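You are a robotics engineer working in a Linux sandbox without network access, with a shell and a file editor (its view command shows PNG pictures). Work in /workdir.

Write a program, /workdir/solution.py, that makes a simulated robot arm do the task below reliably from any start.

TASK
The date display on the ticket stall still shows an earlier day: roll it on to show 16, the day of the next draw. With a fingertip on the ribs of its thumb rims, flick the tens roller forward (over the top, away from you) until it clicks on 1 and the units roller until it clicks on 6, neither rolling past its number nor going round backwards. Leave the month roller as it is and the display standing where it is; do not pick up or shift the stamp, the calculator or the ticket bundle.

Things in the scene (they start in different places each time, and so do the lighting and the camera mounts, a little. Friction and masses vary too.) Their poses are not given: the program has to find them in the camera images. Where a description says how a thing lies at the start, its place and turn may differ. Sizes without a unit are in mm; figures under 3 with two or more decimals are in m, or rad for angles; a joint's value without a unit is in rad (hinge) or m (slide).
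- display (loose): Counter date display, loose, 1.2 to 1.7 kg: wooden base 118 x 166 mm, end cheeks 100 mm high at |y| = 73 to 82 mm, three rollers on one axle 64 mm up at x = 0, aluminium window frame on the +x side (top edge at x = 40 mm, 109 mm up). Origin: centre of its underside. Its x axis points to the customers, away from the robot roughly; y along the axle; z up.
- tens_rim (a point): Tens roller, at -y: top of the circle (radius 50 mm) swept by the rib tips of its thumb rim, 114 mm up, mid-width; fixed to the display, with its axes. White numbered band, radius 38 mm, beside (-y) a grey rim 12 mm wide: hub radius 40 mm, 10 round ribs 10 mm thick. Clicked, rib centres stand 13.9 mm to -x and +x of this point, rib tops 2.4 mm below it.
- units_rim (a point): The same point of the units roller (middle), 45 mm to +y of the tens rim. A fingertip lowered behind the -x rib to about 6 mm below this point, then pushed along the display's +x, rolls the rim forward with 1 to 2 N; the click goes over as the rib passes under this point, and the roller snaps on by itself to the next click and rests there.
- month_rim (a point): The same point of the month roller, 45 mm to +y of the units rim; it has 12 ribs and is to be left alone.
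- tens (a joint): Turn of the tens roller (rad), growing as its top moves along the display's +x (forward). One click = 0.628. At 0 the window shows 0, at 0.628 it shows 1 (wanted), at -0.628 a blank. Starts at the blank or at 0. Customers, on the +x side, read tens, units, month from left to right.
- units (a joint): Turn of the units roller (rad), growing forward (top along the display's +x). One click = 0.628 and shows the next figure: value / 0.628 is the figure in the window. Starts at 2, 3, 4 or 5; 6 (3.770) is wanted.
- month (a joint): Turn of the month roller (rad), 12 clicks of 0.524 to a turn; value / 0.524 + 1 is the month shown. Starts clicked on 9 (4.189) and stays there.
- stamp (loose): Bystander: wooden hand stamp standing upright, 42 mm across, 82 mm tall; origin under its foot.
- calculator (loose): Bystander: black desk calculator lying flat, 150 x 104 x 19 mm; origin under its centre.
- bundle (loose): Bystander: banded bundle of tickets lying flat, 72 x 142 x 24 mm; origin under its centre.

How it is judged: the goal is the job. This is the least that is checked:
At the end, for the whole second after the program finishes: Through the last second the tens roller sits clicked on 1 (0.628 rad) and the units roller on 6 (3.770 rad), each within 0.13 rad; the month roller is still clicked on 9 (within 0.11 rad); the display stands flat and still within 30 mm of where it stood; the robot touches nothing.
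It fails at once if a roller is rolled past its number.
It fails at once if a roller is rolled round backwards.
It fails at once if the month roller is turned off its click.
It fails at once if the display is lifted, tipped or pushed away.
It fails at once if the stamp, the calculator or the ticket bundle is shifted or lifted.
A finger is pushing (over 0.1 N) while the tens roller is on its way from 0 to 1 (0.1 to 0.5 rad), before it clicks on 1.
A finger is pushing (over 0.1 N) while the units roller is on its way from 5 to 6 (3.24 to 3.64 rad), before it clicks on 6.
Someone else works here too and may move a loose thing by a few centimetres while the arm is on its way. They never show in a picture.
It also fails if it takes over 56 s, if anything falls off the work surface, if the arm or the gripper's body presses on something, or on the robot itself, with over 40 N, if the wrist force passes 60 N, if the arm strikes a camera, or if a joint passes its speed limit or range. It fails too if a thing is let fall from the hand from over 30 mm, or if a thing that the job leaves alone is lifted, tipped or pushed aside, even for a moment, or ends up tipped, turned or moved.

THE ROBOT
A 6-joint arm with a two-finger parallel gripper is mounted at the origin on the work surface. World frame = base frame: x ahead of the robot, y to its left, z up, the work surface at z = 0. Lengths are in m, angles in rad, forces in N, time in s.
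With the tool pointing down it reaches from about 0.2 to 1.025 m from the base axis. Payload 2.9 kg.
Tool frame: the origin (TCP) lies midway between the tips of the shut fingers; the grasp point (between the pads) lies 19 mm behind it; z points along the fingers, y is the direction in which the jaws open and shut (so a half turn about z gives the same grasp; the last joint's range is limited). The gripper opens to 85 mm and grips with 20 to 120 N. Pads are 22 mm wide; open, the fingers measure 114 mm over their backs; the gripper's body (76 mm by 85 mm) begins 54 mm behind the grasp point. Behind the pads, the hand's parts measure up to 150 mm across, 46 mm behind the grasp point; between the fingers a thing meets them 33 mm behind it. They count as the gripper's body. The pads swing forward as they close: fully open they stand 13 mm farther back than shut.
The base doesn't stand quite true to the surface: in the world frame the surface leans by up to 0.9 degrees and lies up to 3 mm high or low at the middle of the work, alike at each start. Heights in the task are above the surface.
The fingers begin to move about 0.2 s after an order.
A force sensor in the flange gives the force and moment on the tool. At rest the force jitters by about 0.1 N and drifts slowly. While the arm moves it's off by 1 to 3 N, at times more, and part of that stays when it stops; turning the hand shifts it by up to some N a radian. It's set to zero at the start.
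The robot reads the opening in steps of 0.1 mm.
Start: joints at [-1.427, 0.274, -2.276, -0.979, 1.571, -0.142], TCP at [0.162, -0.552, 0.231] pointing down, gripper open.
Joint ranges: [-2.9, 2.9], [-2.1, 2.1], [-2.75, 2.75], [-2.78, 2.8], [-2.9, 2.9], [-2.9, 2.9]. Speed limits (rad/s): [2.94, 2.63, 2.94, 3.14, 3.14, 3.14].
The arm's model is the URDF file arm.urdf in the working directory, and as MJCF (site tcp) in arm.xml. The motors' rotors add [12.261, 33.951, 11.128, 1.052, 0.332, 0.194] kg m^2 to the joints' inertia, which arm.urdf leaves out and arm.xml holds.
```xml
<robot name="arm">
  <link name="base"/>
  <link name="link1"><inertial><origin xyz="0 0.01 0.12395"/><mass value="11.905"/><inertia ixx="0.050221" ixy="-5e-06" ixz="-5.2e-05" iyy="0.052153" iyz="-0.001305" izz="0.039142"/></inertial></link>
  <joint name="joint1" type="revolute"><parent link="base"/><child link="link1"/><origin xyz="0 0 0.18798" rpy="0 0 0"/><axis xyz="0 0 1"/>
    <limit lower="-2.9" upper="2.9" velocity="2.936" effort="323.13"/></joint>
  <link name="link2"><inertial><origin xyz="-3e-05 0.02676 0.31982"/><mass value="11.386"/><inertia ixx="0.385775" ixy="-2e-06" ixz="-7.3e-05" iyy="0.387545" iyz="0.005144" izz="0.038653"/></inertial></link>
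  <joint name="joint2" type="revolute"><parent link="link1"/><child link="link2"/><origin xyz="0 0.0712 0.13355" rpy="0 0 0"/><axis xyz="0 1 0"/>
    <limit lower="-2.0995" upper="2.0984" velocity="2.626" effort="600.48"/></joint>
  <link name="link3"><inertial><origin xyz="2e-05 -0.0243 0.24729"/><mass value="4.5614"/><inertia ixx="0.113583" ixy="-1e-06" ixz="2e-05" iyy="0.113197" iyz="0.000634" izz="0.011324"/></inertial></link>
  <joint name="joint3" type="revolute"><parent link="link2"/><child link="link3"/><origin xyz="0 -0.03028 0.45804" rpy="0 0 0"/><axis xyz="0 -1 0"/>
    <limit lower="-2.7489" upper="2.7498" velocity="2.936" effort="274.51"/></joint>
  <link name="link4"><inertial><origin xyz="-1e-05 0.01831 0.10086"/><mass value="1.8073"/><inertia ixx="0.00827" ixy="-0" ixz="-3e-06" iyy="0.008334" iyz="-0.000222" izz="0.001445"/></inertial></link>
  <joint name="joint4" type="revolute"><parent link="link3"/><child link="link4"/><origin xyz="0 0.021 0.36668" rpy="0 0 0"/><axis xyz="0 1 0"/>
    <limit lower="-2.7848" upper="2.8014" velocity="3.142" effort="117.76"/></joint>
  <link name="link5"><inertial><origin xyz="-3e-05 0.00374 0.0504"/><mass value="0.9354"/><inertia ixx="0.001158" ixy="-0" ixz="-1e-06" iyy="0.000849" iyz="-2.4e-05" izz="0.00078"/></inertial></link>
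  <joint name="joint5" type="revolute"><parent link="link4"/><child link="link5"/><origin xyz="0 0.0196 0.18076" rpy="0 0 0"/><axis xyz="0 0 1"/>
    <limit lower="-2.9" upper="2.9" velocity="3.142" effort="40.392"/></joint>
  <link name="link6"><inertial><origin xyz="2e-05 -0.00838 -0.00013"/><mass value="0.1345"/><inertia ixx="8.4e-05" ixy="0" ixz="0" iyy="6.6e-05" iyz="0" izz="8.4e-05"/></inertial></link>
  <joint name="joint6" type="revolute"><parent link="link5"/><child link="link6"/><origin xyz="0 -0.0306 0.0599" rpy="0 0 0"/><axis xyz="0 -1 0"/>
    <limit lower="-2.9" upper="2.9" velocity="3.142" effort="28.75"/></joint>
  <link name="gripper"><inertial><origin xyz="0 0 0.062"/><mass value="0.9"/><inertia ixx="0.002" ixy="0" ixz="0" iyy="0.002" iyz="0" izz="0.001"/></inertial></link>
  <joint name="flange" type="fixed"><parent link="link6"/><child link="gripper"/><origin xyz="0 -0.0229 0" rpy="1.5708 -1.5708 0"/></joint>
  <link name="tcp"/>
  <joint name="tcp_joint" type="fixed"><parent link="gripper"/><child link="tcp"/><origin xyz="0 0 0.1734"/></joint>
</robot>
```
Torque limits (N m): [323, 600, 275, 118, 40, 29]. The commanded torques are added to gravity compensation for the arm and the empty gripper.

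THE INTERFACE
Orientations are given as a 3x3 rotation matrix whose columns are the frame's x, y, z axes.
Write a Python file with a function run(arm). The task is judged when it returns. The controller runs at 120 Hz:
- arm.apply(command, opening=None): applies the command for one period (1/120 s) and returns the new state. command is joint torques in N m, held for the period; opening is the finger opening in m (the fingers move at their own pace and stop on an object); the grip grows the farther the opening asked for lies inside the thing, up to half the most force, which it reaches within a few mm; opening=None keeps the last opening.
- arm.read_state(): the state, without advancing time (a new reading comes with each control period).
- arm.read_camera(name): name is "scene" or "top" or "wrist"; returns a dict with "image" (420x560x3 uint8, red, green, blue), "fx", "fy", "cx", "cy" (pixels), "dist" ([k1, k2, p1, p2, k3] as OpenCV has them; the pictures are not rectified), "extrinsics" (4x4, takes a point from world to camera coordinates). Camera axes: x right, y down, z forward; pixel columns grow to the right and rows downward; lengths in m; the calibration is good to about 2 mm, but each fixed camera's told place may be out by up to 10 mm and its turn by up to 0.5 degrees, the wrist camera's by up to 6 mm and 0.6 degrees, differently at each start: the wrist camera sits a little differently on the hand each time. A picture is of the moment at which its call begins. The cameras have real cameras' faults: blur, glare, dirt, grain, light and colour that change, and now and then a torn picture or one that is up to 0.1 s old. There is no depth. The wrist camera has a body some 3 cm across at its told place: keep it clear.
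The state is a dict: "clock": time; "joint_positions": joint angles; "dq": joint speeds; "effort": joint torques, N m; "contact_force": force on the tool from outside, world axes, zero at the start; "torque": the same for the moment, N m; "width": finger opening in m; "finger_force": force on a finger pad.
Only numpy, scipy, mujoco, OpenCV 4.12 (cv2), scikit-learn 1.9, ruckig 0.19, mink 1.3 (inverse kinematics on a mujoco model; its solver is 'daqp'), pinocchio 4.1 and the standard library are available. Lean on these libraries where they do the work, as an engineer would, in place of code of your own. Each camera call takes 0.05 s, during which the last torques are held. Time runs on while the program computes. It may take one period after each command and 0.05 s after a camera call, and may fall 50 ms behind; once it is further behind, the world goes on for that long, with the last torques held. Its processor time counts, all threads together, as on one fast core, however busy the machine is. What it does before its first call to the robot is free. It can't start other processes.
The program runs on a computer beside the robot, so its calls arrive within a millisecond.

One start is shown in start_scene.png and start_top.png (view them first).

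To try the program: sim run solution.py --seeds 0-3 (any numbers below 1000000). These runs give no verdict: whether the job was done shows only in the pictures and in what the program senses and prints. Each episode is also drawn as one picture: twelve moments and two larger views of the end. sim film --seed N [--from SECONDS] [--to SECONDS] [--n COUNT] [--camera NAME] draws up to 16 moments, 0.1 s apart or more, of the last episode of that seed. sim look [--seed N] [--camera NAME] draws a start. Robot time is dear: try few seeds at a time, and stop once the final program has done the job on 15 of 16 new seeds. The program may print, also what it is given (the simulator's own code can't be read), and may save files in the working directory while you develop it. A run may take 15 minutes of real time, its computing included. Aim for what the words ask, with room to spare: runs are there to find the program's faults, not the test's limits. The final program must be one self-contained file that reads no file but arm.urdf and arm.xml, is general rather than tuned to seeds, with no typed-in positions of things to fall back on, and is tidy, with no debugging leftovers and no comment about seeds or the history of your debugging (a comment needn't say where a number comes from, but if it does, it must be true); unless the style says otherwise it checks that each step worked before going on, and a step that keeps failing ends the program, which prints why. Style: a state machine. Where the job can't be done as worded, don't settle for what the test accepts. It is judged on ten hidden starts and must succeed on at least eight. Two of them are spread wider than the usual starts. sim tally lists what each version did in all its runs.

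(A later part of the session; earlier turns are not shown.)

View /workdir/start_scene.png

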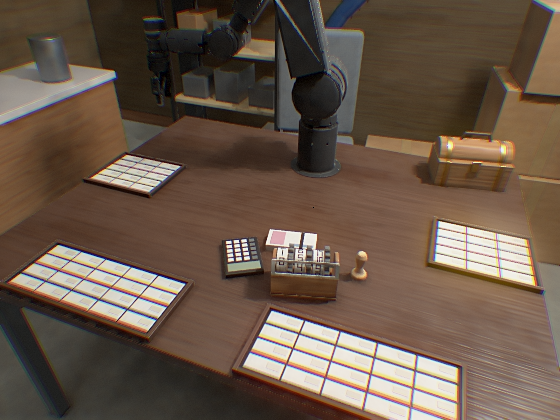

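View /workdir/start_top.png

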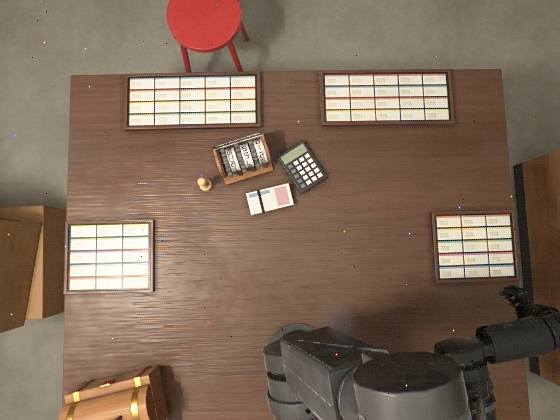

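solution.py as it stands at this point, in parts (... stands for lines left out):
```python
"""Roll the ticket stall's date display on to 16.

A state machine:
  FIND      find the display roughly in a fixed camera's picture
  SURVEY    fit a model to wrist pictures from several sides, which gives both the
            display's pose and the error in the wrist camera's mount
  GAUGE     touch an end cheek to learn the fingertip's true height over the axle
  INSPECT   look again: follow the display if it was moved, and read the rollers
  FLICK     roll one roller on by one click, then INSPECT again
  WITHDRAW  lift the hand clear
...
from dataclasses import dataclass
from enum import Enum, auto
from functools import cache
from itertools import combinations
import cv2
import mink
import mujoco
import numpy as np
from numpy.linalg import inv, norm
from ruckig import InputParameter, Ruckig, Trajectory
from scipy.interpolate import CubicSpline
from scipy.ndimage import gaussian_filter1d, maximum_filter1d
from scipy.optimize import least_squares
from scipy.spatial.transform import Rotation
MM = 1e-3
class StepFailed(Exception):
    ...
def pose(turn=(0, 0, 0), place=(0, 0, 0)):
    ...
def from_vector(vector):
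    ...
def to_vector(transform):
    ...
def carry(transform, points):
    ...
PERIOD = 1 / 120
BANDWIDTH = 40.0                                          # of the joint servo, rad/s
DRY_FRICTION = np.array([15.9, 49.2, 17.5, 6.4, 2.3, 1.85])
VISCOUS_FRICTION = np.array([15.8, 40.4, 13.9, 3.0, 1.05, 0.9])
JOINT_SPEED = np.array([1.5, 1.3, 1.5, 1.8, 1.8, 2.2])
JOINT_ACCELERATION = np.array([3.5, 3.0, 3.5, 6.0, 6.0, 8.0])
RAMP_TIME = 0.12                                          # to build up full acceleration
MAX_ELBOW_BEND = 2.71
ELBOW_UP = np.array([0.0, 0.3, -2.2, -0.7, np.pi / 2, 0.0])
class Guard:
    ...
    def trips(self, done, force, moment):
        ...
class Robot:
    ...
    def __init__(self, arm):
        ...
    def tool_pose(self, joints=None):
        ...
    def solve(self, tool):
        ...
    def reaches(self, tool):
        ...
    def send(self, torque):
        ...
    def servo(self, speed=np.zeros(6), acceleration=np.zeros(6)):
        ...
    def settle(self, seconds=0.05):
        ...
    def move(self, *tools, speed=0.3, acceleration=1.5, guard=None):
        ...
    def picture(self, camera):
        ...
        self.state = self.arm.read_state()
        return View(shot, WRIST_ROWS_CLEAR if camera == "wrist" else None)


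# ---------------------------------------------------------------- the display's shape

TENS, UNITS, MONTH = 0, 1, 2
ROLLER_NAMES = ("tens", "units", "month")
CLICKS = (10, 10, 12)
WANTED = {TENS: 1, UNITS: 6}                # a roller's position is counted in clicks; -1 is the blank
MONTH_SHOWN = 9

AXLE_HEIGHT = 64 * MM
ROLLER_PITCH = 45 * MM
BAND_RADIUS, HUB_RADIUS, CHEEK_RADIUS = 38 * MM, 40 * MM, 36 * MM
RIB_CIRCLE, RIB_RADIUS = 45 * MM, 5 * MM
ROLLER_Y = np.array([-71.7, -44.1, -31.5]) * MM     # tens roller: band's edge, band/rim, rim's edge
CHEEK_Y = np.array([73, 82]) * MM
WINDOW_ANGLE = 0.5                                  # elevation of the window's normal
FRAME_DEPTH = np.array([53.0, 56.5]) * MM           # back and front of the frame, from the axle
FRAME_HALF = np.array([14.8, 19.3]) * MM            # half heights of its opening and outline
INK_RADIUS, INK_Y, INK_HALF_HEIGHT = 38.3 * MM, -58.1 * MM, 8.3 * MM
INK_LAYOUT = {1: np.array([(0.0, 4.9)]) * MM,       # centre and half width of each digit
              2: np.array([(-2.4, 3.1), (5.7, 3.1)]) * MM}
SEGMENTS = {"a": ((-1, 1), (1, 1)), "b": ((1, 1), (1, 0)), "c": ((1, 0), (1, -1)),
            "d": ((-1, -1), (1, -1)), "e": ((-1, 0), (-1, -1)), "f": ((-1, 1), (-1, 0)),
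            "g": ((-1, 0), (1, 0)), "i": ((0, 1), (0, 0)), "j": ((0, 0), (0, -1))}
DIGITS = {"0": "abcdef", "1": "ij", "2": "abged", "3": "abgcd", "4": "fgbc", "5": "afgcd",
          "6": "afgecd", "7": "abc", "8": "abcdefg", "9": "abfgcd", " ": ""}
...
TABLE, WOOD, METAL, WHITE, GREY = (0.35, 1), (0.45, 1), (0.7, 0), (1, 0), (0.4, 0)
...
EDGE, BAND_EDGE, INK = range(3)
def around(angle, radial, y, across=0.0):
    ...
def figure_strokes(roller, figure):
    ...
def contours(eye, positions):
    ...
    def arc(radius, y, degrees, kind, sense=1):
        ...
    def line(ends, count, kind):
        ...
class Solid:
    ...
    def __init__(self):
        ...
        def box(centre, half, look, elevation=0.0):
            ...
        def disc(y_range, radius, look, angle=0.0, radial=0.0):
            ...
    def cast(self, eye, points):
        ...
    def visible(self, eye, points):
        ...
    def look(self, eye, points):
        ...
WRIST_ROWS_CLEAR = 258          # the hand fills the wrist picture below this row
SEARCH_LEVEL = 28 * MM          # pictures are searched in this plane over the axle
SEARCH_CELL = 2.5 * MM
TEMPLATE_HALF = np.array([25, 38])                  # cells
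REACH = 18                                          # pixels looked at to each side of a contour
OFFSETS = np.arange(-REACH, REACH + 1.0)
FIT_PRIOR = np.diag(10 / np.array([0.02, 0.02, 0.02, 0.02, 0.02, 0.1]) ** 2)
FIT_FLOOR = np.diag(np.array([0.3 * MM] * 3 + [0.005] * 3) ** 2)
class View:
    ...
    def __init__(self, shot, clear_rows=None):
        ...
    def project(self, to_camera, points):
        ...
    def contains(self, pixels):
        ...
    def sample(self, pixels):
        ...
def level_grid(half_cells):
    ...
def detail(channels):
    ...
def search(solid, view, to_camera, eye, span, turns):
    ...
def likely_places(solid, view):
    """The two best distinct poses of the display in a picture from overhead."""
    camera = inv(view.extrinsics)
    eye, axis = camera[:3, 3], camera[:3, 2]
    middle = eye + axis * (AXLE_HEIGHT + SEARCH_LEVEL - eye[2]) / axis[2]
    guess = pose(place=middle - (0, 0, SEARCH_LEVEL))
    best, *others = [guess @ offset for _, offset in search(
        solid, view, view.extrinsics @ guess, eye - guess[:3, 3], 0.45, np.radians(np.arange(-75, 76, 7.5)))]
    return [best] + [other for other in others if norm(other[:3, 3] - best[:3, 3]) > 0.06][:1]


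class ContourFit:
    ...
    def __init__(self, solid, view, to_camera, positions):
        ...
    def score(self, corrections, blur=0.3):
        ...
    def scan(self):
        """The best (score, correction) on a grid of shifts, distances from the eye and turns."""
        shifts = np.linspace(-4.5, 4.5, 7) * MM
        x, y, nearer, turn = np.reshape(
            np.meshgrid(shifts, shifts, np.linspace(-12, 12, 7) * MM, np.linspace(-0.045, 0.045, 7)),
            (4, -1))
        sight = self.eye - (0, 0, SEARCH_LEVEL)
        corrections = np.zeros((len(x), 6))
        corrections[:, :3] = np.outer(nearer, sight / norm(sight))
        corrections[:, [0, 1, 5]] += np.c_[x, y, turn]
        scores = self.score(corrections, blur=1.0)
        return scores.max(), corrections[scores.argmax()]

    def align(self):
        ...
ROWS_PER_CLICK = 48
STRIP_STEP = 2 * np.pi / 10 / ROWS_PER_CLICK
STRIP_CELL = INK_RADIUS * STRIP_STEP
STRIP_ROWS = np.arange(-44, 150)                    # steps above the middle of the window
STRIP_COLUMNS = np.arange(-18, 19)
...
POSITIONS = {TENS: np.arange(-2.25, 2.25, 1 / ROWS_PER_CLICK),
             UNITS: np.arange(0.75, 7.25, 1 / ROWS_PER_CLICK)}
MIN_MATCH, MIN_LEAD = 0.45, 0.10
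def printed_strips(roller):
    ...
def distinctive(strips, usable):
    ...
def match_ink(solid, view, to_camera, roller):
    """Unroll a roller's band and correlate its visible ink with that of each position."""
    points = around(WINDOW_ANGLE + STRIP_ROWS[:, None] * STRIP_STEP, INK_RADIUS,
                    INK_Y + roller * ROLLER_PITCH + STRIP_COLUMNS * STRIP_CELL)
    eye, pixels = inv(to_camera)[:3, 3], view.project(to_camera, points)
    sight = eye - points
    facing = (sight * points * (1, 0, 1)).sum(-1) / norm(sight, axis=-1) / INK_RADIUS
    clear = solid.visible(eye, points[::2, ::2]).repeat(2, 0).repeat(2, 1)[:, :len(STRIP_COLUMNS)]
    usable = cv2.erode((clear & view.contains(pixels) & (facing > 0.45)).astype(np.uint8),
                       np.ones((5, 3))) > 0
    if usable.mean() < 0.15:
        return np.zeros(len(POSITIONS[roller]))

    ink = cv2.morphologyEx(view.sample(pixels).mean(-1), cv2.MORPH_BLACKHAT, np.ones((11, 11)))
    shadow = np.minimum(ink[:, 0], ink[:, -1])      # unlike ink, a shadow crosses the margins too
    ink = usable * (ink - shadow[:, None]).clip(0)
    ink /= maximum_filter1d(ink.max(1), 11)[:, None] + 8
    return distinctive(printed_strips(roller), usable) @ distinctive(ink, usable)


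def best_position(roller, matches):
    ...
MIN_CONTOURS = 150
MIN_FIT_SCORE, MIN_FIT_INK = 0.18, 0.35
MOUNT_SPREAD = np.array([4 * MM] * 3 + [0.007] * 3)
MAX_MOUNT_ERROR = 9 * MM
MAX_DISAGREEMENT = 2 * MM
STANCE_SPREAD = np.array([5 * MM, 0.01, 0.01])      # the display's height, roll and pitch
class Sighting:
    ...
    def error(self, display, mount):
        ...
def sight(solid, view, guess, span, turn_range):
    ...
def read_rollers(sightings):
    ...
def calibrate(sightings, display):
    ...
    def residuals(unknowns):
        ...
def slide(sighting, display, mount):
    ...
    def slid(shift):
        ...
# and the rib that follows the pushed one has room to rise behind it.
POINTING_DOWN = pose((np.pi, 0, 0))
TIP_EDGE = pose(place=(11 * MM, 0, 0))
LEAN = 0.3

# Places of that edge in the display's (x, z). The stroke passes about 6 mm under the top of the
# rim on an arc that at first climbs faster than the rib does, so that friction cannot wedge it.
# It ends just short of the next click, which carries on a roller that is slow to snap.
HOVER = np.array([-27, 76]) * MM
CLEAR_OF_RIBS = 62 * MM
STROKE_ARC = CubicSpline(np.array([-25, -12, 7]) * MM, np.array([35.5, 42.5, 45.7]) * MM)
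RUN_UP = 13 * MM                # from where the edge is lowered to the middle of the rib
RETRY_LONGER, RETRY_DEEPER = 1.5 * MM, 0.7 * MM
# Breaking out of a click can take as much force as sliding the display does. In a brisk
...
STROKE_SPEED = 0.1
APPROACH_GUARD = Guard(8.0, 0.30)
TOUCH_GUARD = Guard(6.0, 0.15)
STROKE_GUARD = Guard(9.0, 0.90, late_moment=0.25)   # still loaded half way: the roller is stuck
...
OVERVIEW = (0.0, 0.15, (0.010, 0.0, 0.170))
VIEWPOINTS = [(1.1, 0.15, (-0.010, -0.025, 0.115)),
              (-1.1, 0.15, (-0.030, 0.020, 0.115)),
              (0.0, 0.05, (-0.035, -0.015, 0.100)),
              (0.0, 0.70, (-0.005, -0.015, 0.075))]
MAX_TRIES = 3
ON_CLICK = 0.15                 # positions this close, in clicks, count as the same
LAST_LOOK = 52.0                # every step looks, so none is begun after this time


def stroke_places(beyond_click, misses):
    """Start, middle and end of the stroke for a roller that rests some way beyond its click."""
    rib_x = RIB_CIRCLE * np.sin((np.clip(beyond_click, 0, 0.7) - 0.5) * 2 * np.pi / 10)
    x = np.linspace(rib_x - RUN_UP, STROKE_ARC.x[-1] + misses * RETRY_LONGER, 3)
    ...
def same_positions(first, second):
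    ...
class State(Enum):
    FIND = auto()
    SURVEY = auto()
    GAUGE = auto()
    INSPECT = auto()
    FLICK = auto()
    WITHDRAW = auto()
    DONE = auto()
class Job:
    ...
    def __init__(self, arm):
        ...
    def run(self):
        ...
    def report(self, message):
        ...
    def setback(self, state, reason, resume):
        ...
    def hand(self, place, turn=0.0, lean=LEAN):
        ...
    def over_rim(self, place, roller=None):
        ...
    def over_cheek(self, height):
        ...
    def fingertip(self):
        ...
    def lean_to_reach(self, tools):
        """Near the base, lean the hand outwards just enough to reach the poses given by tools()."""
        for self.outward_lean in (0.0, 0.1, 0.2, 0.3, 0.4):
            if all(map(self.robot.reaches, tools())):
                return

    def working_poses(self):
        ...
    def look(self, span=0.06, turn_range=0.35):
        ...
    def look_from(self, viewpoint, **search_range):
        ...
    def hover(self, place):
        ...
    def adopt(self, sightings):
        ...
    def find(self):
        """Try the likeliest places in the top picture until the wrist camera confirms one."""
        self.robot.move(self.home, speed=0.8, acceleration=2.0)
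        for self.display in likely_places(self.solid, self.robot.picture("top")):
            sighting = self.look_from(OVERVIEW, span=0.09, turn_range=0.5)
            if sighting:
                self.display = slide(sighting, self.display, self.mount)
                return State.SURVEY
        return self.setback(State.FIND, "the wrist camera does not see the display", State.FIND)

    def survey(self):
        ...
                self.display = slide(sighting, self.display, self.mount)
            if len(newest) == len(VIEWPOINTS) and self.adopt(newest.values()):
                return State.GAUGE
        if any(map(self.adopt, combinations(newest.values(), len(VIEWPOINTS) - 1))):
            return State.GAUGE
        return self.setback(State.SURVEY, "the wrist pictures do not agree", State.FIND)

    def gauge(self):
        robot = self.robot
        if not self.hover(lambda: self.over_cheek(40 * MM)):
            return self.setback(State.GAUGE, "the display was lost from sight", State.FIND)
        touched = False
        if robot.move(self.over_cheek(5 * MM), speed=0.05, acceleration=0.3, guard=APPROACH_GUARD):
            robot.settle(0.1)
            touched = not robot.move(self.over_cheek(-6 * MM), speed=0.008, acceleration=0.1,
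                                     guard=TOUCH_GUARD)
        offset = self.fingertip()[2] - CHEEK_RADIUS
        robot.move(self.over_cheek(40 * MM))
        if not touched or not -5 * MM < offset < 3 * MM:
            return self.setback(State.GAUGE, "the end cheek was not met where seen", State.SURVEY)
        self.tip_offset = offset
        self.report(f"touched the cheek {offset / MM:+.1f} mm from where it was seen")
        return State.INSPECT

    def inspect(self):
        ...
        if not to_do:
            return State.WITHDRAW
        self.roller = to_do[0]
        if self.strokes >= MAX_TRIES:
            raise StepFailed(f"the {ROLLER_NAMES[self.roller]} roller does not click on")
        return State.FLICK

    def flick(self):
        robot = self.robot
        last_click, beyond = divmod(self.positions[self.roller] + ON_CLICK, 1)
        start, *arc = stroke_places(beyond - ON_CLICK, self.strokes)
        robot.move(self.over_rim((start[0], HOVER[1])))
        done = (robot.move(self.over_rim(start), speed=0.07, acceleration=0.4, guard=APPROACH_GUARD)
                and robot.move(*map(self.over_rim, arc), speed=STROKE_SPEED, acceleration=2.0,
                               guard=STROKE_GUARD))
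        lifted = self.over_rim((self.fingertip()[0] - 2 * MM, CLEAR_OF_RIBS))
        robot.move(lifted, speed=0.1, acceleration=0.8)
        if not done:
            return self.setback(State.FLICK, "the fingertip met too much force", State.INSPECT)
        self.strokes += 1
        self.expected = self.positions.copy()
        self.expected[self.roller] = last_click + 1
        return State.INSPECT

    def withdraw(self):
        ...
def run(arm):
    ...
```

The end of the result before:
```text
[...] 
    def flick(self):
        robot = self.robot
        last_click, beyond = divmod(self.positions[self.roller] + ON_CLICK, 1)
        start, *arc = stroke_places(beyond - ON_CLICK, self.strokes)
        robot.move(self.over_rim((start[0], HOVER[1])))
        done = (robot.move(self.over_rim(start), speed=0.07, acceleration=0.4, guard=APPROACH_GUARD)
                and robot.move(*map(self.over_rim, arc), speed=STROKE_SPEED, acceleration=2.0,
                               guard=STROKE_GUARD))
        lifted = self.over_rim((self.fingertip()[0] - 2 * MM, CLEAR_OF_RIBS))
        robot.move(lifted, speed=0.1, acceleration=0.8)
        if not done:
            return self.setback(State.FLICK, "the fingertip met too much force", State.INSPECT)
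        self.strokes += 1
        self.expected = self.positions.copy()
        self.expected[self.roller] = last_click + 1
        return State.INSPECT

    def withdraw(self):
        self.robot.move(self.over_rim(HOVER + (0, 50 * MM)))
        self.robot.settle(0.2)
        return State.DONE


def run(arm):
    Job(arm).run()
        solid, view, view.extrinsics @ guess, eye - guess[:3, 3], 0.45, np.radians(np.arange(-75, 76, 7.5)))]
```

```bash
cd /workdir; python3 - <<'E'
s=open('solution.py').read()
def rep(a,b):
    global s
    assert s.count(a)==1,a
    s=s.replace(a,b)
rep('''    best, *others = [guess @ offset for _, offset in search(
        solid, view, view.extrinsics @ guess, eye - guess[:3, 3], 0.45, np.radians(np.arange(-75, 76, 7.5)))]
''','''    matches = search(solid, view, view.extrinsics @ guess, eye - guess[:3, 3],
                     span=0.45, turns=np.radians(np.arange(-75, 76, 7.5)))
    best, *others = [guess @ offset for _, offset in matches]
''')
rep('''        for self.outward_lean in (0.0, 0.1, 0.2, 0.3, 0.4):
''','''        for lean in (0.0, 0.1, 0.2, 0.3, 0.4):
            self.outward_lean = lean
''')
rep('''        for self.display in likely_places(self.solid, self.robot.picture("top")):
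''','''        for place in likely_places(self.solid, self.robot.picture("top")):
            self.display = place
''')
rep("        sight = self.eye - (0, 0, SEARCH_LEVEL)","        to_eye = self.eye - (0, 0, SEARCH_LEVEL)")
rep("np.outer(nearer, sight / norm(sight))","np.outer(nearer, to_eye / norm(to_eye))")
rep('''    sight = eye - points
    facing = (sight * points * (1, 0, 1)).sum(-1) / norm(sight, axis=-1) / INK_RADIUS''','''    to_eye = eye - points
    facing = (to_eye * points * (1, 0, 1)).sum(-1) / norm(to_eye, axis=-1) / INK_RADIUS''')
rep('ROLLER_NAMES = ("tens", "units", "month")','ROLLER_NAMES = {TENS: "tens", UNITS: "units"}')
rep("# It ends just short of the next click, which carries on a roller that is slow to snap.","# It goes on almost to the next click, in case the roller does not snap there by itself.")
rep("find the display roughly in a fixed camera's picture","find the display roughly in the top camera's picture")
rep('''    def gauge(self):
''','''    def gauge(self):
        """Lower the fingertip on to the -y cheek, whose height over the axle is known."""
''')
rep('''    def flick(self):
''','''    def flick(self):
        """Lower the fingertip behind the rib, stroke it over the top and lift off."""
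''')
rep("LAST_LOOK = 52.0                # every step looks, so none is begun after this time","LAST_LOOK = 52.0                # the job is given up at the first look after this time")
open('solution.py','w').write(s)
E
python3 - <<'E'
import numpy as np
from ruckig import *
rng=np.random.default_rng(0); bad=0
for _ in range(100000):
    L=10**rng.uniform(-6,0); r,p=InputParameter(1),Trajectory(1); r.current_position,r.target_position=[0.],[1.]
    r.max_velocity=[rng.choice([.008,.1,.3,.8])/L]; r.max_acceleration=[rng.choice([.1,.4,1.5,2])/L]; r.max_jerk=[r.max_acceleration[0]/.12]
    try: res=Ruckig(1).calculate(r,p); bad+= res!=Result.Working or abs(p.at_time(p.duration)[0][0]-1)>1e-6
    except Exception: bad+=1
print('bad',bad)
E
sed -n 318,560p solution.py; sim run solution.py --seeds 200-203
```

```text
bad 0
        """The part that each ray from the eye through a point hits, and how far short of it."""
        rays = points.reshape(-1, 3) - eye
        lengths = norm(rays, axis=1)
        parts, distances = np.zeros(len(rays), np.int32), np.zeros(len(rays))
        mujoco.mj_multiRay(self.model, self.data, eye, (rays / lengths[:, None]).ravel(), None,
                           1, -1, parts, distances, None, len(rays), 10.0)
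        short = np.where(parts < 0, 0.0, lengths - distances)
        return parts.reshape(points.shape[:-1]), short.reshape(points.shape[:-1])

    def visible(self, eye, points):
        return self.cast(eye, points)[1] < 1.2 * MM

    def look(self, eye, points):
        return self.looks[self.cast(eye, points)[0]]


# ---------------------------------------------------------------- finding it in a picture

WRIST_ROWS_CLEAR = 258          # the hand fills the wrist picture below this row
SEARCH_LEVEL = 28 * MM          # pictures are searched in this plane over the axle
SEARCH_CELL = 2.5 * MM
TEMPLATE_HALF = np.array([25, 38])                  # cells
REACH = 18                                          # pixels looked at to each side of a contour
OFFSETS = np.arange(-REACH, REACH + 1.0)
FIT_PRIOR = np.diag(10 / np.array([0.02, 0.02, 0.02, 0.02, 0.02, 0.1]) ** 2)
FIT_FLOOR = np.diag(np.array([0.3 * MM] * 3 + [0.005] * 3) ** 2)


class View:
    """A picture and its camera model."""

    def __init__(self, shot, clear_rows=None):
        self.image = cv2.GaussianBlur(shot["image"].astype(np.float32), (0, 0), 0.8)
        self.extrinsics = np.asarray(shot["extrinsics"])
        self.focal = np.array([shot["fx"], shot["fy"]])
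        self.centre = np.array([shot["cx"], shot["cy"]])
        self.distortion = shot["dist"]
        self.size = np.array([self.image.shape[1], clear_rows or self.image.shape[0]])

    def project(self, to_camera, points):
        """As cv2.projectPoints, but without the Jacobian that makes it slow on large grids."""
        x, y, z = np.moveaxis(carry(to_camera, points), -1, 0)
        x, y = x / np.maximum(z, MM), y / np.maximum(z, MM)
        k1, k2, p1, p2, k3 = self.distortion
        r2 = np.minimum(x * x + y * y, 1.5)
        radial = 1 + r2 * (k1 + r2 * (k2 + r2 * k3))
        bent = [x * radial + 2 * p1 * x * y + p2 * (r2 + 2 * x * x),
                y * radial + 2 * p2 * x * y + p1 * (r2 + 2 * y * y)]
        return np.stack(bent, -1) * self.focal + self.centre

    def contains(self, pixels):
        return ((pixels > 3) & (pixels < self.size - 3)).all(-1)

    def sample(self, pixels):
        return cv2.remap(self.image, pixels.astype(np.float32), None, cv2.INTER_LINEAR,
                         borderMode=cv2.BORDER_REPLICATE)


def level_grid(half_cells):
    x, y = np.mgrid[-half_cells[0]:half_cells[0] + 1, -half_cells[1]:half_cells[1] + 1] * SEARCH_CELL
    return np.stack([x, y, np.full_like(x, SEARCH_LEVEL)], -1)


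def detail(channels):
    return cv2.GaussianBlur(channels, (0, 0), 0.8) - 0.8 * cv2.GaussianBlur(channels, (0, 0), 6)


def search(solid, view, to_camera, eye, span, turns):
    """Match the display's look from the eye over shifts and turns about a guessed pose.

    Returns the best (score, offset from the guess) for each turn, best first.
    """
    template = cv2.split(detail(solid.look(eye, level_grid(TEMPLATE_HALF))))
    grid = level_grid(TEMPLATE_HALF + round(span / SEARCH_CELL))
    centres = tuple(slice(half, -half) for half in TEMPLATE_HALF)
    matches = []
    for turn in turns:
        turned = pose((0, 0, turn))
        pixels = view.project(to_camera @ turned, grid)
        red, green, blue = cv2.split(view.sample(pixels) + 8)
        total = red + green + blue
        seen = cv2.split(detail(cv2.merge([np.log(total), (red - blue) / total])))
        scores = sum(cv2.matchTemplate(a, b, cv2.TM_CCOEFF_NORMED) for a, b in zip(seen, template)) / 2
        scores[~view.contains(pixels[centres])] = -1
        best = np.unravel_index(scores.argmax(), scores.shape)
        matches.append((scores[best], turned @ pose(place=grid[centres][best] * (1, 1, 0))))
    return sorted(matches, key=lambda match: -match[0])


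def likely_places(solid, view):
    """The two best distinct poses of the display in a picture from overhead."""
    camera = inv(view.extrinsics)
    eye, axis = camera[:3, 3], camera[:3, 2]
    middle = eye + axis * (AXLE_HEIGHT + SEARCH_LEVEL - eye[2]) / axis[2]
    guess = pose(place=middle - (0, 0, SEARCH_LEVEL))
    matches = search(solid, view, view.extrinsics @ guess, eye - guess[:3, 3],
                     span=0.45, turns=np.radians(np.arange(-75, 76, 7.5)))
    best, *others = [guess @ offset for _, offset in matches]
    return [best] + [other for other in others if norm(other[:3, 3] - best[:3, 3]) > 0.06][:1]


class ContourFit:
    """How strongly each model contour shows at each offset across its expected place.

    Poses are small 6-vector corrections to the pose that the contours were projected with.
    """

    def __init__(self, solid, view, to_camera, positions):
        self.eye = inv(to_camera)[:3, 3]
        points, tangents, kinds = contours(self.eye, positions)
        pixels = view.project(to_camera, points)
        along = view.project(to_camera, points + tangents * MM) - pixels
        shown = view.contains(pixels) & solid.visible(self.eye, points) & (norm(along, axis=1) > 0.4)
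        points, kinds, pixels, along = points[shown], kinds[shown, None], pixels[shown], along[shown]
        self.count = len(points)
        if not self.count:
            return
        along /= norm(along, axis=1, keepdims=True)
        across = along[:, ::-1] * (1, -1)

        cuts = pixels[:, None] + np.arange(-REACH - 3, REACH + 4)[:, None] * across[:, None]
        colour = sum(view.sample(cuts + aside * along[:, None]) for aside in (-1.5, 0, 1.5)) / 3
        slope, grey = colour[:, 4:-2] - colour[:, 2:-4], colour.mean(-1)
        valley = np.minimum(grey[:, :-6], grey[:, 6:]) - grey[:, 3:-3]
        strength = np.select([kinds == EDGE, kinds == BAND_EDGE],
                             [norm(slope, axis=-1) / np.sqrt(3), -slope[..., 2]], valley).clip(0)
        self.response = (strength / (maximum_filter1d(strength, 9, axis=1) + 6)) ** 2
        nudged = [view.project(to_camera @ from_vector(nudge), points) for nudge in 1e-5 * np.eye(6)]
        self.jacobian = ((nudged - pixels) * across).sum(-1).T / 1e-5

    def score(self, corrections, blur=0.3):
        response = gaussian_filter1d(self.response, blur, axis=1)
        columns = np.rint(corrections @ self.jacobian.T + REACH).astype(int).clip(0, 2 * REACH)
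        return response[np.arange(self.count), columns].mean(-1)

    def scan(self):
        """The best (score, correction) on a grid of shifts, distances from the eye and turns."""
        shifts = np.linspace(-4.5, 4.5, 7) * MM
        x, y, nearer, turn = np.reshape(
            np.meshgrid(shifts, shifts, np.linspace(-12, 12, 7) * MM, np.linspace(-0.045, 0.045, 7)),
            (4, -1))
        to_eye = self.eye - (0, 0, SEARCH_LEVEL)
        corrections = np.zeros((len(x), 6))
        corrections[:, :3] = np.outer(nearer, to_eye / norm(to_eye))
        corrections[:, [0, 1, 5]] += np.c_[x, y, turn]
        scores = self.score(corrections, blur=1.0)
        return scores.max(), corrections[scores.argmax()]

    def align(self):
        """The correction that draws the contours on to their responses, and its covariance."""
        correction = np.zeros(6)
        for width in [2.0] * 5 + [1.3] * 12:
            misses = OFFSETS - (self.jacobian @ correction)[:, None]
            pull = self.response * np.exp(-0.5 * (misses / width) ** 2)
            weighted = self.jacobian.T / (pull.sum(1) + 0.5)
            covariance = inv((weighted * pull.sum(1)) @ self.jacobian + FIT_PRIOR)
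            correction = covariance @ weighted @ (pull @ OFFSETS)
        return correction, 4 * covariance + FIT_FLOOR


# ---------------------------------------------------------------- reading a roller

ROWS_PER_CLICK = 48
STRIP_STEP = 2 * np.pi / 10 / ROWS_PER_CLICK
STRIP_CELL = INK_RADIUS * STRIP_STEP
STRIP_ROWS = np.arange(-44, 150)                    # steps above the middle of the window
STRIP_COLUMNS = np.arange(-18, 19)
# The positions that a roller is looked for at. One can rest balanced between two clicks.
POSITIONS = {TENS: np.arange(-2.25, 2.25, 1 / ROWS_PER_CLICK),
             UNITS: np.arange(0.75, 7.25, 1 / ROWS_PER_CLICK)}
MIN_MATCH, MIN_LEAD = 0.45, 0.10


@cache
def printed_strips(roller):
    """The ink that would lie on the strip at each of the roller's positions."""
    band = np.zeros((20 * ROWS_PER_CLICK, len(STRIP_COLUMNS)), np.uint8)
    zero_row = 5 * ROWS_PER_CLICK
    for figure in range(-4, 14):
        for stroke in figure_strokes(roller, figure):
            ends = stroke / STRIP_CELL + (-STRIP_COLUMNS[0], zero_row + figure * ROWS_PER_CLICK)
            cv2.polylines(band, [np.rint(16 * ends).astype(np.int32)], False, 255, 3, cv2.LINE_AA, 4)
    window_rows = zero_row + np.rint(POSITIONS[roller] * ROWS_PER_CLICK).astype(int)
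    return cv2.GaussianBlur(band.astype(np.float32), (0, 0), 1.0)[window_rows[:, None] + STRIP_ROWS]


def distinctive(strips, usable):
    """Strips as unit vectors, with the long bars that most figures share played down."""
    strips = usable * (strips - 0.5 * strips.mean(-1, keepdims=True))
    column_means = strips.sum(-2, keepdims=True) / np.maximum(usable.sum(0), 1)
    vectors = (strips - column_means.astype(np.float32))[..., usable]
    return vectors / (norm(vectors, axis=-1, keepdims=True) + 1e-6)


def match_ink(solid, view, to_camera, roller):
    """Unroll a roller's band and correlate its visible ink with that of each position."""
    points = around(WINDOW_ANGLE + STRIP_ROWS[:, None] * STRIP_STEP, INK_RADIUS,
                    INK_Y + roller * ROLLER_PITCH + STRIP_COLUMNS * STRIP_CELL)
    eye, pixels = inv(to_camera)[:3, 3], view.project(to_camera, points)
    to_eye = eye - points
    facing = (to_eye * points * (1, 0, 1)).sum(-1) / norm(to_eye, axis=-1) / INK_RADIUS
    clear = solid.visible(eye, points[::2, ::2]).repeat(2, 0).repeat(2, 1)[:, :len(STRIP_COLUMNS)]
    usable = cv2.erode((clear & view.contains(pixels) & (facing > 0.45)).astype(np.uint8),
                       np.ones((5, 3))) > 0
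    if usable.mean() < 0.15:
        return np.zeros(len(POSITIONS[roller]))

    ink = cv2.morphologyEx(view.sample(pixels).mean(-1), cv2.MORPH_BLACKHAT, np.ones((11, 11)))
    shadow = np.minimum(ink[:, 0], ink[:, -1])      # unlike ink, a shadow crosses the margins too
    ink = usable * (ink - shadow[:, None]).clip(0)
    ink /= maximum_filter1d(ink.max(1), 11)[:, None] + 8
    return distinctive(printed_strips(roller), usable) @ distinctive(ink, usable)


def best_position(roller, matches):
    """The position that matches from one or more pictures point to, or None if it is in doubt."""
    matches = np.atleast_2d(matches).mean(0)
    position = POSITIONS[roller][matches.argmax()]
    rival = matches[abs(POSITIONS[roller] - position) > 0.2].max()
    return position if matches.max() > max(MIN_MATCH, rival + MIN_LEAD) else None


# ---------------------------------------------------------------- pose from wrist pictures

MIN_CONTOURS = 150
MIN_FIT_SCORE, MIN_FIT_INK = 0.18, 0.35
MOUNT_SPREAD = np.array([4 * MM] * 3 + [0.007] * 3)
MAX_MOUNT_ERROR = 9 * MM
MAX_DISAGREEMENT = 2 * MM
STANCE_SPREAD = np.array([5 * MM, 0.01, 0.01])      # the display's height, roll and pitch


@dataclass
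class Sighting:
    """The display as one wrist picture shows it."""
    extrinsics: np.ndarray      # world to camera, as told
    to_camera: np.ndarray       # display to camera, as fitted
    whitener: np.ndarray        # turns an error in that pose into standard deviations
    score: float
    matches: dict               # per roller, the ink's match with each position

    def error(self, display, mount):
        return to_vector(inv(self.to_camera) @ mount @ self.extrinsics @ display)
seed 200: ran (31.2 s, 2.39 s of it while the program computed)
  peaks (forces smoothed over 0.04 s; joint_speed as a share of its limit): {'wrist_N': 3.11, 'joint_speed': 0.7}
  printed:
      8.3 s  the middle of the axle is at [0.486 0.172 0.059]
     12.3 s  touched the cheek -0.9 mm from where it was seen
     13.0 s  tens at -1.00, units at 3.00
     16.1 s  tens at 0.00, units at 3.00
     19.2 s  tens at 1.00, units at 3.00
     22.7 s  tens at 1.00, units at 4.00
     25.9 s  tens at 1.00, units at 5.00
     28.9 s  tens at 1.00, units at 6.02
     29.9 s  done: the display shows 16
seed 201: ran (34.09 s, 2.62 s of it while the program computed)
  peaks (forces smoothed over 0.04 s; joint_speed as a share of its limit): {'wrist_N': 2.9, 'joint_speed': 0.7}
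  printed:
      8.1 s  the middle of the axle is at [ 0.505 -0.072  0.063]
     12.0 s  touched the cheek -0.8 mm from where it was seen
     12.8 s  tens at -0.98, units at 2.02
     15.9 s  tens at 0.02, units at 2.02
     19.0 s  tens at 1.00, units at 2.00
     22.5 s  tens at 1.00, units at 3.00
     25.6 s  tens at 1.00, units at 4.00
     28.7 s  tens at 1.00, units at 5.00
     31.8 s  tens at 1.00, units at 6.00
     32.8 s  done: the display shows 16
seed 202: ran (30.92 s, 2.36 s of it while the program computed)
  peaks (forces smoothed over 0.04 s; joint_speed as a share of its limit): {'wrist_N': 3.39, 'joint_speed': 0.7}
  printed:
      8.1 s  the middle of the axle is at [0.569 0.036 0.062]
     12.1 s  touched the cheek -1.6 mm from where it was seen
     12.8 s  tens at -1.00, units at 3.00
     15.9 s  tens at 0.00, units at 3.00
     19.0 s  tens at 0.98, units at 3.00
     22.5 s  tens at 0.98, units at 4.00
     25.6 s  tens at 0.98, units at 5.00
     28.7 s  tens at 0.98, units at 6.00
     29.6 s  done: the display shows 16
seed 203: ran (34.3 s, 2.62 s of it while the program computed)
  peaks (forces smoothed over 0.04 s; joint_speed as a share of its limit): {'wrist_N': 3.82, 'joint_speed': 0.7}
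  printed:
      8.2 s  the middle of the axle is at [0.501 0.014 0.061]
     12.1 s  touched the cheek -0.5 mm from where it was seen
     12.8 s  tens at -0.96, units at 2.02
     16.1 s  tens at 0.04, units at 2.02
     19.2 s  tens at 1.02, units at 2.02
     22.7 s  tens at 1.02, units at 3.02
     25.8 s  tens at 1.02, units at 4.02
     28.9 s  tens at 1.02, units at 5.02
     32.0 s  tens at 1.02, units at 6.02
     33.0 s  done: the display shows 16
seed 200 drawn, picture: /workdir/pics/film_25_200.png
seed 201 drawn, picture: /workdir/pics/film_25_201.png
seed 202 drawn, picture: /workdir/pics/film_25_202.png
seed 203 drawn, picture: /workdir/pics/film_25_203.png
4 run
```

```bash
cd /workdir; sim run solution.py --seeds 204-209 | grep -v drawn
```

View /workdir/pics/film_25_203.png

```text
seed 204: ran (31.19 s, 2.61 s of it while the program computed)
  peaks (forces smoothed over 0.04 s; joint_speed as a share of its limit): {'wrist_N': 3.26, 'joint_speed': 0.7}
  printed:
      8.4 s  the middle of the axle is at [0.558 0.167 0.059]
     12.3 s  touched the cheek -0.6 mm from where it was seen
     13.0 s  tens at 0.00, units at 1.98
     16.1 s  tens at 0.98, units at 1.98
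     19.6 s  tens at 1.00, units at 2.98
     22.9 s  tens at 1.00, units at 4.00
     25.9 s  tens at 1.00, units at 4.98
     29.0 s  tens at 1.00, units at 6.00
     29.9 s  done: the display shows 16
seed 205: ran (33.56 s, 2.62 s of it while the program computed)
  peaks (forces smoothed over 0.04 s; joint_speed as a share of its limit): {'wrist_N': 3.81, 'joint_speed': 0.7}
  printed:
      7.8 s  the middle of the axle is at [ 0.572 -0.106  0.063]
     11.9 s  touched the cheek -1.1 mm from where it was seen
     12.6 s  tens at -1.00, units at 2.54
     15.7 s  tens at -0.02, units at 2.54
     18.9 s  tens at 0.98, units at 2.54
     22.1 s  tens at 0.98, units at 3.00
     25.2 s  tens at 0.98, units at 4.00
     28.2 s  tens at 0.98, units at 5.00
     31.3 s  tens at 0.98, units at 5.98
     32.3 s  done: the display shows 16
seed 206: ran (24.92 s, 2.34 s of it while the program computed)
  peaks (forces smoothed over 0.04 s; joint_speed as a share of its limit): {'wrist_N': 3.63, 'joint_speed': 0.7}
  printed:
      8.1 s  the middle of the axle is at [ 0.623 -0.111  0.063]
     12.3 s  touched the cheek -0.9 mm from where it was seen
     13.0 s  tens at 0.02, units at 4.00
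     16.1 s  tens at 1.02, units at 4.02
     19.6 s  tens at 1.02, units at 5.02
     22.7 s  tens at 1.02, units at 6.02
     23.6 s  done: the display shows 16
seed 207: ran (27.82 s, 2.24 s of it while the program computed)
  peaks (forces smoothed over 0.04 s; joint_speed as a share of its limit): {'wrist_N': 3.06, 'joint_speed': 0.7}
  printed:
      8.0 s  the middle of the axle is at [0.514 0.01  0.062]
     12.0 s  touched the cheek -1.1 mm from where it was seen
     12.7 s  tens at -1.00, units at 4.00
     15.8 s  tens at 0.00, units at 4.00
     18.9 s  tens at 1.00, units at 4.00
     22.4 s  tens at 1.00, units at 5.00
     25.5 s  tens at 1.00, units at 5.98
     26.5 s  done: the display shows 16
seed 208: ran (30.95 s, 2.18 s of it while the program computed)
  peaks (forces smoothed over 0.04 s; joint_speed as a share of its limit): {'wrist_N': 3.47, 'joint_speed': 0.7}
  printed:
      8.0 s  the middle of the axle is at [0.495 0.108 0.06 ]
     12.0 s  touched the cheek -0.3 mm from where it was seen
     12.7 s  tens at 0.02, units at 2.00
     15.8 s  tens at 1.02, units at 2.00
     19.4 s  tens at 1.02, units at 3.00
     22.4 s  tens at 1.02, units at 4.02
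     25.5 s  tens at 1.02, units at 5.02
     28.6 s  tens at 1.02, units at 6.02
     29.6 s  done: the display shows 16
seed 209: ran (30.7 s, 2.35 s of it while the program computed)
  peaks (forces smoothed over 0.04 s; joint_speed as a share of its limit): {'wrist_N': 2.83, 'joint_speed': 0.7}
  printed:
      7.9 s  the middle of the axle is at [ 0.523 -0.037  0.062]
     11.9 s  touched the cheek -0.5 mm from where it was seen
     12.6 s  tens at 0.00, units at 2.00
     15.7 s  tens at 1.00, units at 2.00
     19.2 s  tens at 1.00, units at 3.00
     22.3 s  tens at 1.00, units at 4.00
     25.4 s  tens at 1.00, units at 5.00
     28.4 s  tens at 1.00, units at 6.00
     29.4 s  done: the display shows 16
6 run
```

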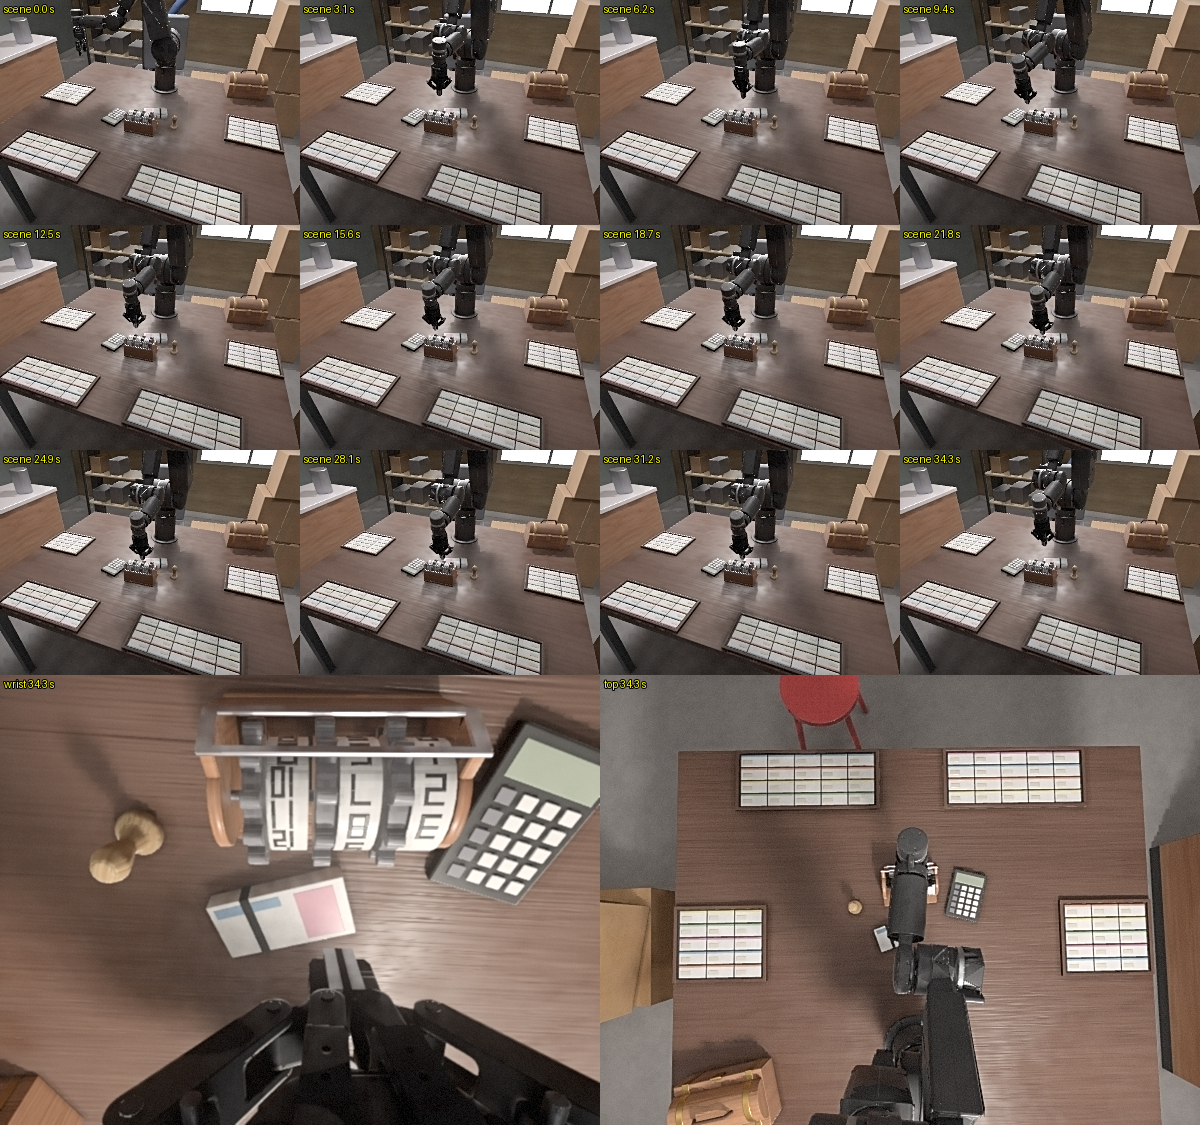

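```bash
cd /workdir; sim run solution.py --seeds 210-215 | grep -v drawn; python3 - <<'E'
import cv2,glob,numpy as np
ims=[]
for s in range(200,216):
    im=cv2.imread(glob.glob(f'pics/film_*_{s}.png')[0])
    a=cv2.resize(im[675:1005,0:600],(450,248)); b=np.hstack([im[70:190,60:285],im[520:640,960:1185]])
    ims.append(cv2.putText(np.vstack([a,b]),str(s),(4,240),0,.6,(0,255,0),2))
cv2.imwrite('dev/m.png',np.vstack([np.hstack(ims[i*4:i*4+4]) for i in range(4)]))
E
sim tally
```

View /workdir/dev/m.png

```text
seed 210: ran (27.99 s, 2.48 s of it while the program computed)
  peaks (forces smoothed over 0.04 s; joint_speed as a share of its limit): {'wrist_N': 3.88, 'joint_speed': 0.7}
  printed:
      8.2 s  the middle of the axle is at [ 0.563 -0.009  0.062]
     12.2 s  touched the cheek -1.2 mm from where it was seen
     12.9 s  tens at 0.00, units at 2.98
     16.1 s  tens at 0.98, units at 3.00
     19.6 s  tens at 0.98, units at 3.98
     22.7 s  tens at 0.98, units at 5.00
     25.7 s  tens at 0.98, units at 6.00
     26.7 s  done: the display shows 16
seed 211: ran (22.08 s, 2.42 s of it while the program computed)
  peaks (forces smoothed over 0.04 s; joint_speed as a share of its limit): {'wrist_N': 3.62, 'joint_speed': 0.7}
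  printed:
      8.5 s  the middle of the axle is at [ 0.477 -0.052  0.062]
     12.4 s  touched the cheek -0.0 mm from where it was seen
     13.1 s  tens at 0.02, units at 5.02
     16.2 s  tens at 1.02, units at 5.02
     19.8 s  tens at 1.02, units at 6.02
     20.8 s  done: the display shows 16
seed 212: ran (21.96 s, 2.41 s of it while the program computed)
  peaks (forces smoothed over 0.04 s; joint_speed as a share of its limit): {'wrist_N': 3.46, 'joint_speed': 0.7}
  printed:
      8.3 s  the middle of the axle is at [ 0.523 -0.104  0.063]
     12.3 s  touched the cheek -0.7 mm from where it was seen
     13.0 s  tens at 0.02, units at 5.02
     16.1 s  tens at 1.00, units at 5.02
     19.7 s  tens at 1.00, units at 6.00
     20.7 s  done: the display shows 16
seed 213: ran (31.2 s, 2.62 s of it while the program computed)
  peaks (forces smoothed over 0.04 s; joint_speed as a share of its limit): {'wrist_N': 3.3, 'joint_speed': 0.7}
  printed:
      8.4 s  the middle of the axle is at [0.655 0.021 0.061]
     12.5 s  touched the cheek -1.5 mm from where it was seen
     13.2 s  tens at -1.00, units at 3.00
     16.3 s  tens at 0.00, units at 3.00
     19.4 s  tens at 1.00, units at 3.00
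     22.8 s  tens at 1.00, units at 4.00
     25.9 s  tens at 1.00, units at 5.00
     29.0 s  tens at 1.00, units at 6.00
     29.9 s  done: the display shows 16
seed 214: ran (31.05 s, 2.61 s of it while the program computed)
  peaks (forces smoothed over 0.04 s; joint_speed as a share of its limit): {'wrist_N': 3.33, 'joint_speed': 0.7}
  printed:
      8.2 s  the middle of the axle is at [0.568 0.045 0.061]
     12.3 s  touched the cheek -1.4 mm from where it was seen
     13.0 s  tens at -1.00, units at 3.02
     16.1 s  tens at 0.02, units at 3.02
     19.2 s  tens at 1.00, units at 3.00
     22.7 s  tens at 1.02, units at 4.00
     25.7 s  tens at 1.02, units at 5.00
     28.8 s  tens at 1.02, units at 6.00
     29.8 s  done: the display shows 16
seed 215: ran (30.53 s, 2.38 s of it while the program computed)
  peaks (forces smoothed over 0.04 s; joint_speed as a share of its limit): {'wrist_N': 3.47, 'joint_speed': 0.7}
  printed:
      7.8 s  the middle of the axle is at [ 0.501 -0.17   0.063]
     11.7 s  touched the cheek +0.5 mm from where it was seen
     12.4 s  tens at 0.02, units at 2.00
     15.5 s  tens at 1.00, units at 2.00
     19.0 s  tens at 1.00, units at 3.00
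     22.1 s  tens at 1.00, units at 4.00
     25.2 s  tens at 1.00, units at 5.00
     28.3 s  tens at 1.00, units at 6.00
     29.2 s  done: the display shows 16
6 run
version 1, dev/p0.py: 1 runs, on seeds 0; peak wrist force 0 N, highest fall 0 mm, largest shift of a thing to be left alone 0 mm
version 2, dev/p1.py: 1 runs, on seeds 0; peak wrist force 2 N, highest fall 0 mm, largest shift of a thing to be left alone 0 mm
version 3, dev/p1.py: 1 runs, on seeds 0; peak wrist force 2 N, highest fall 0 mm, largest shift of a thing to be left alone 0 mm
version 4, dev/s.py: 2 runs, on seeds 0-1; peak wrist force 6 N, highest fall 0 mm, largest shift of a thing to be left alone 0 mm
version 5, dev/s.py: 4 runs, on seeds 24,28-29,45; peak wrist force 4 N, highest fall 0 mm, largest shift of a thing to be left alone 0 mm
version 6, dev/s.py: 4 runs, on seeds 19,24,28,55; peak wrist force 4 N, highest fall 0 mm, largest shift of a thing to be left alone 52 mm
version 7, dev/e.py: 1 runs, on seeds 28; peak wrist force 4 N, highest fall 0 mm, largest shift of a thing to be left alone 1 mm
version 8, dev/s.py: 6 runs, on seeds 28,100-104; peak wrist force 4 N, highest fall 0 mm, largest shift of a thing to be left alone 0 mm
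version 9, dev/e.py: 1 runs, on seeds 29; peak wrist force 4 N, highest fall 0 mm, largest shift of a thing to be left alone 0 mm
version 10, solution.py as it stands: 16 runs, on seeds 200-215; peak wrist force 4 N, highest fall 0 mm, largest shift of a thing to be left alone 0 mm
```

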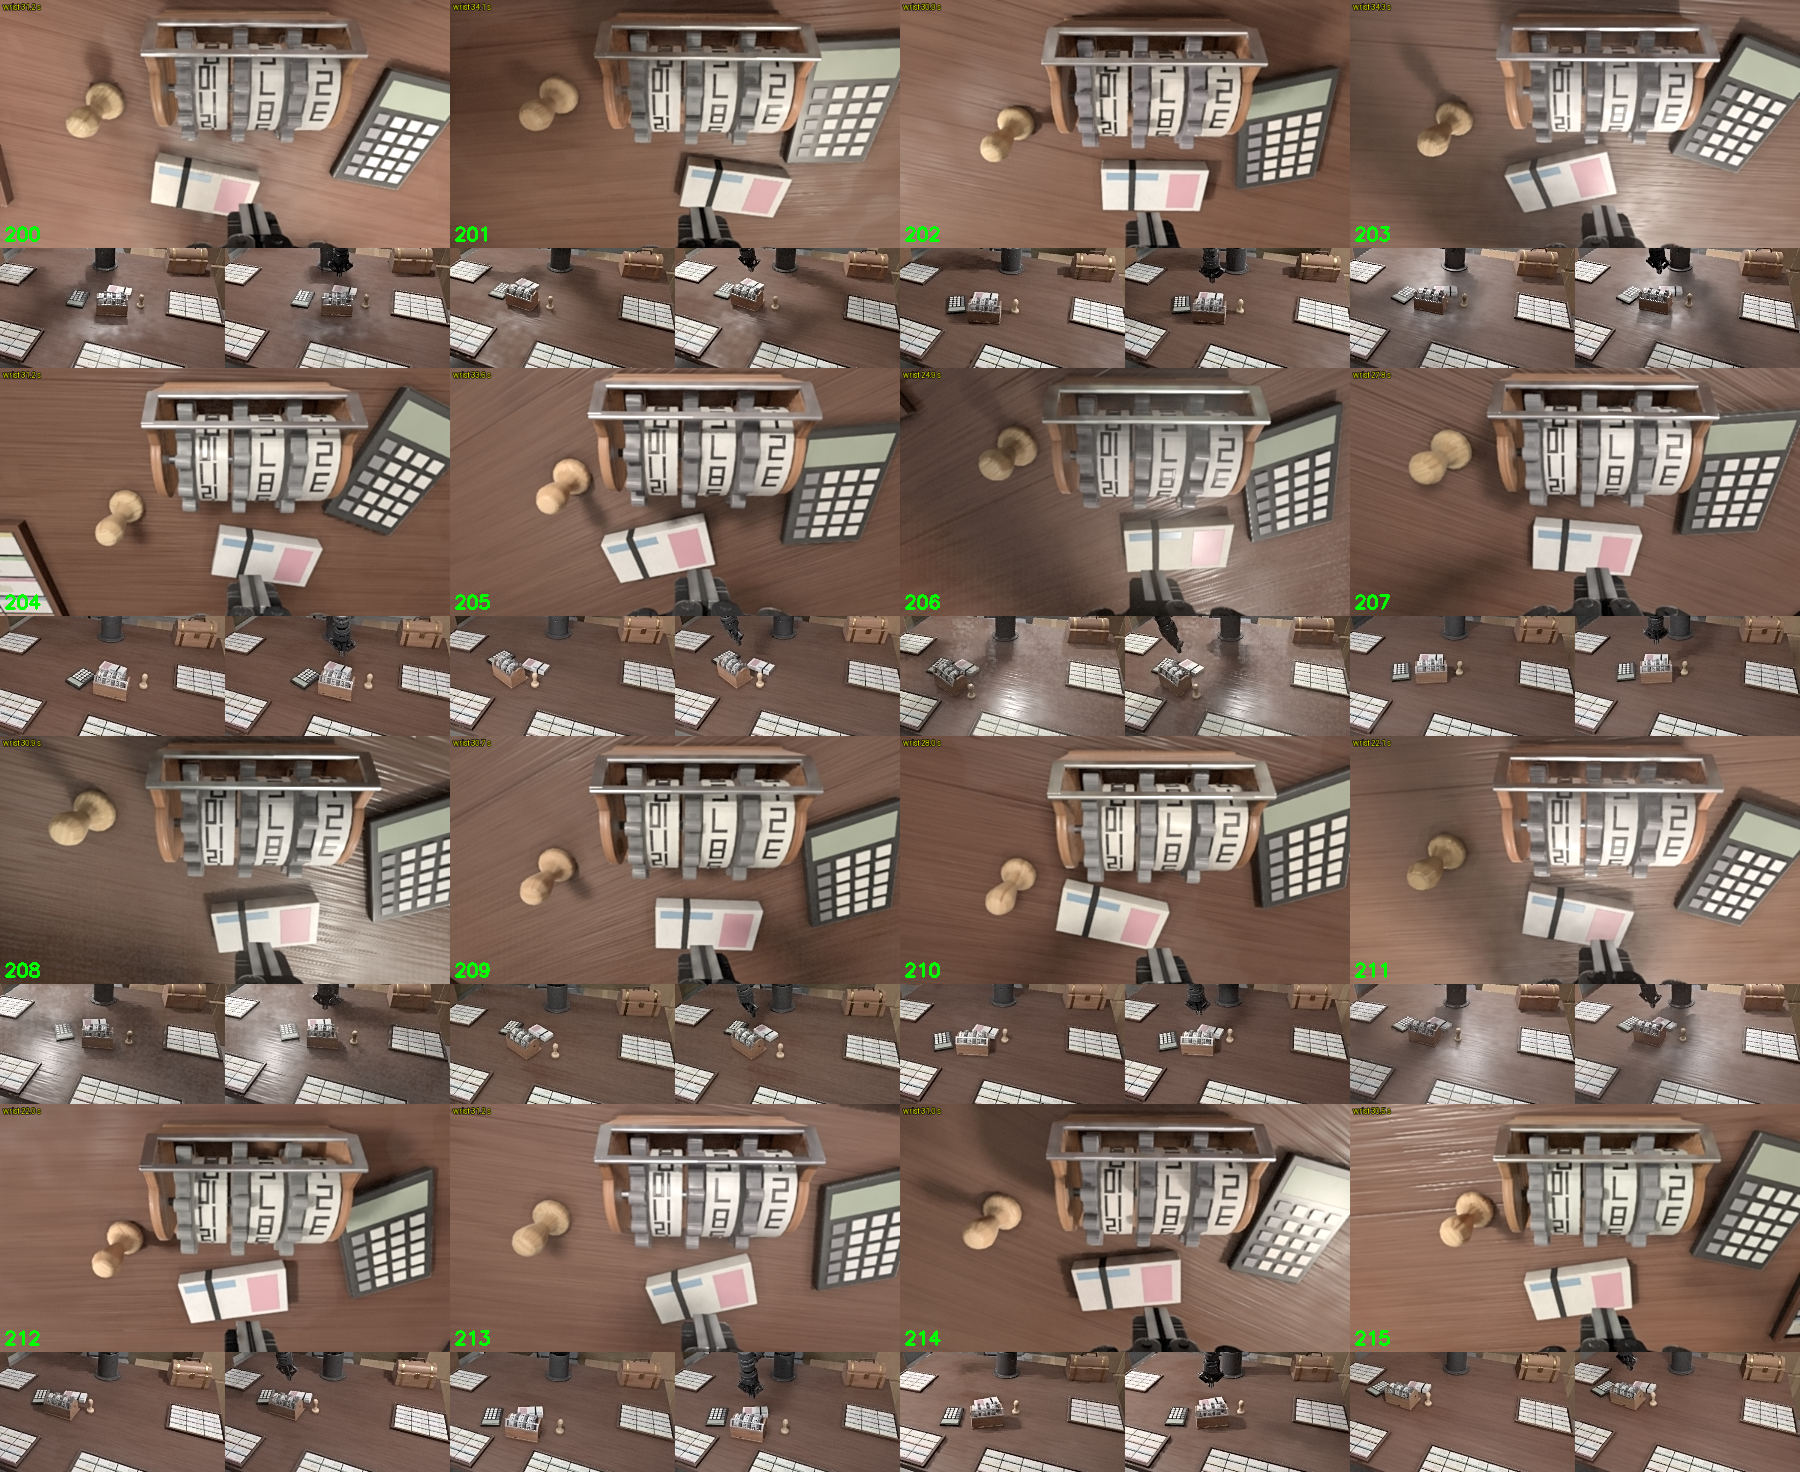

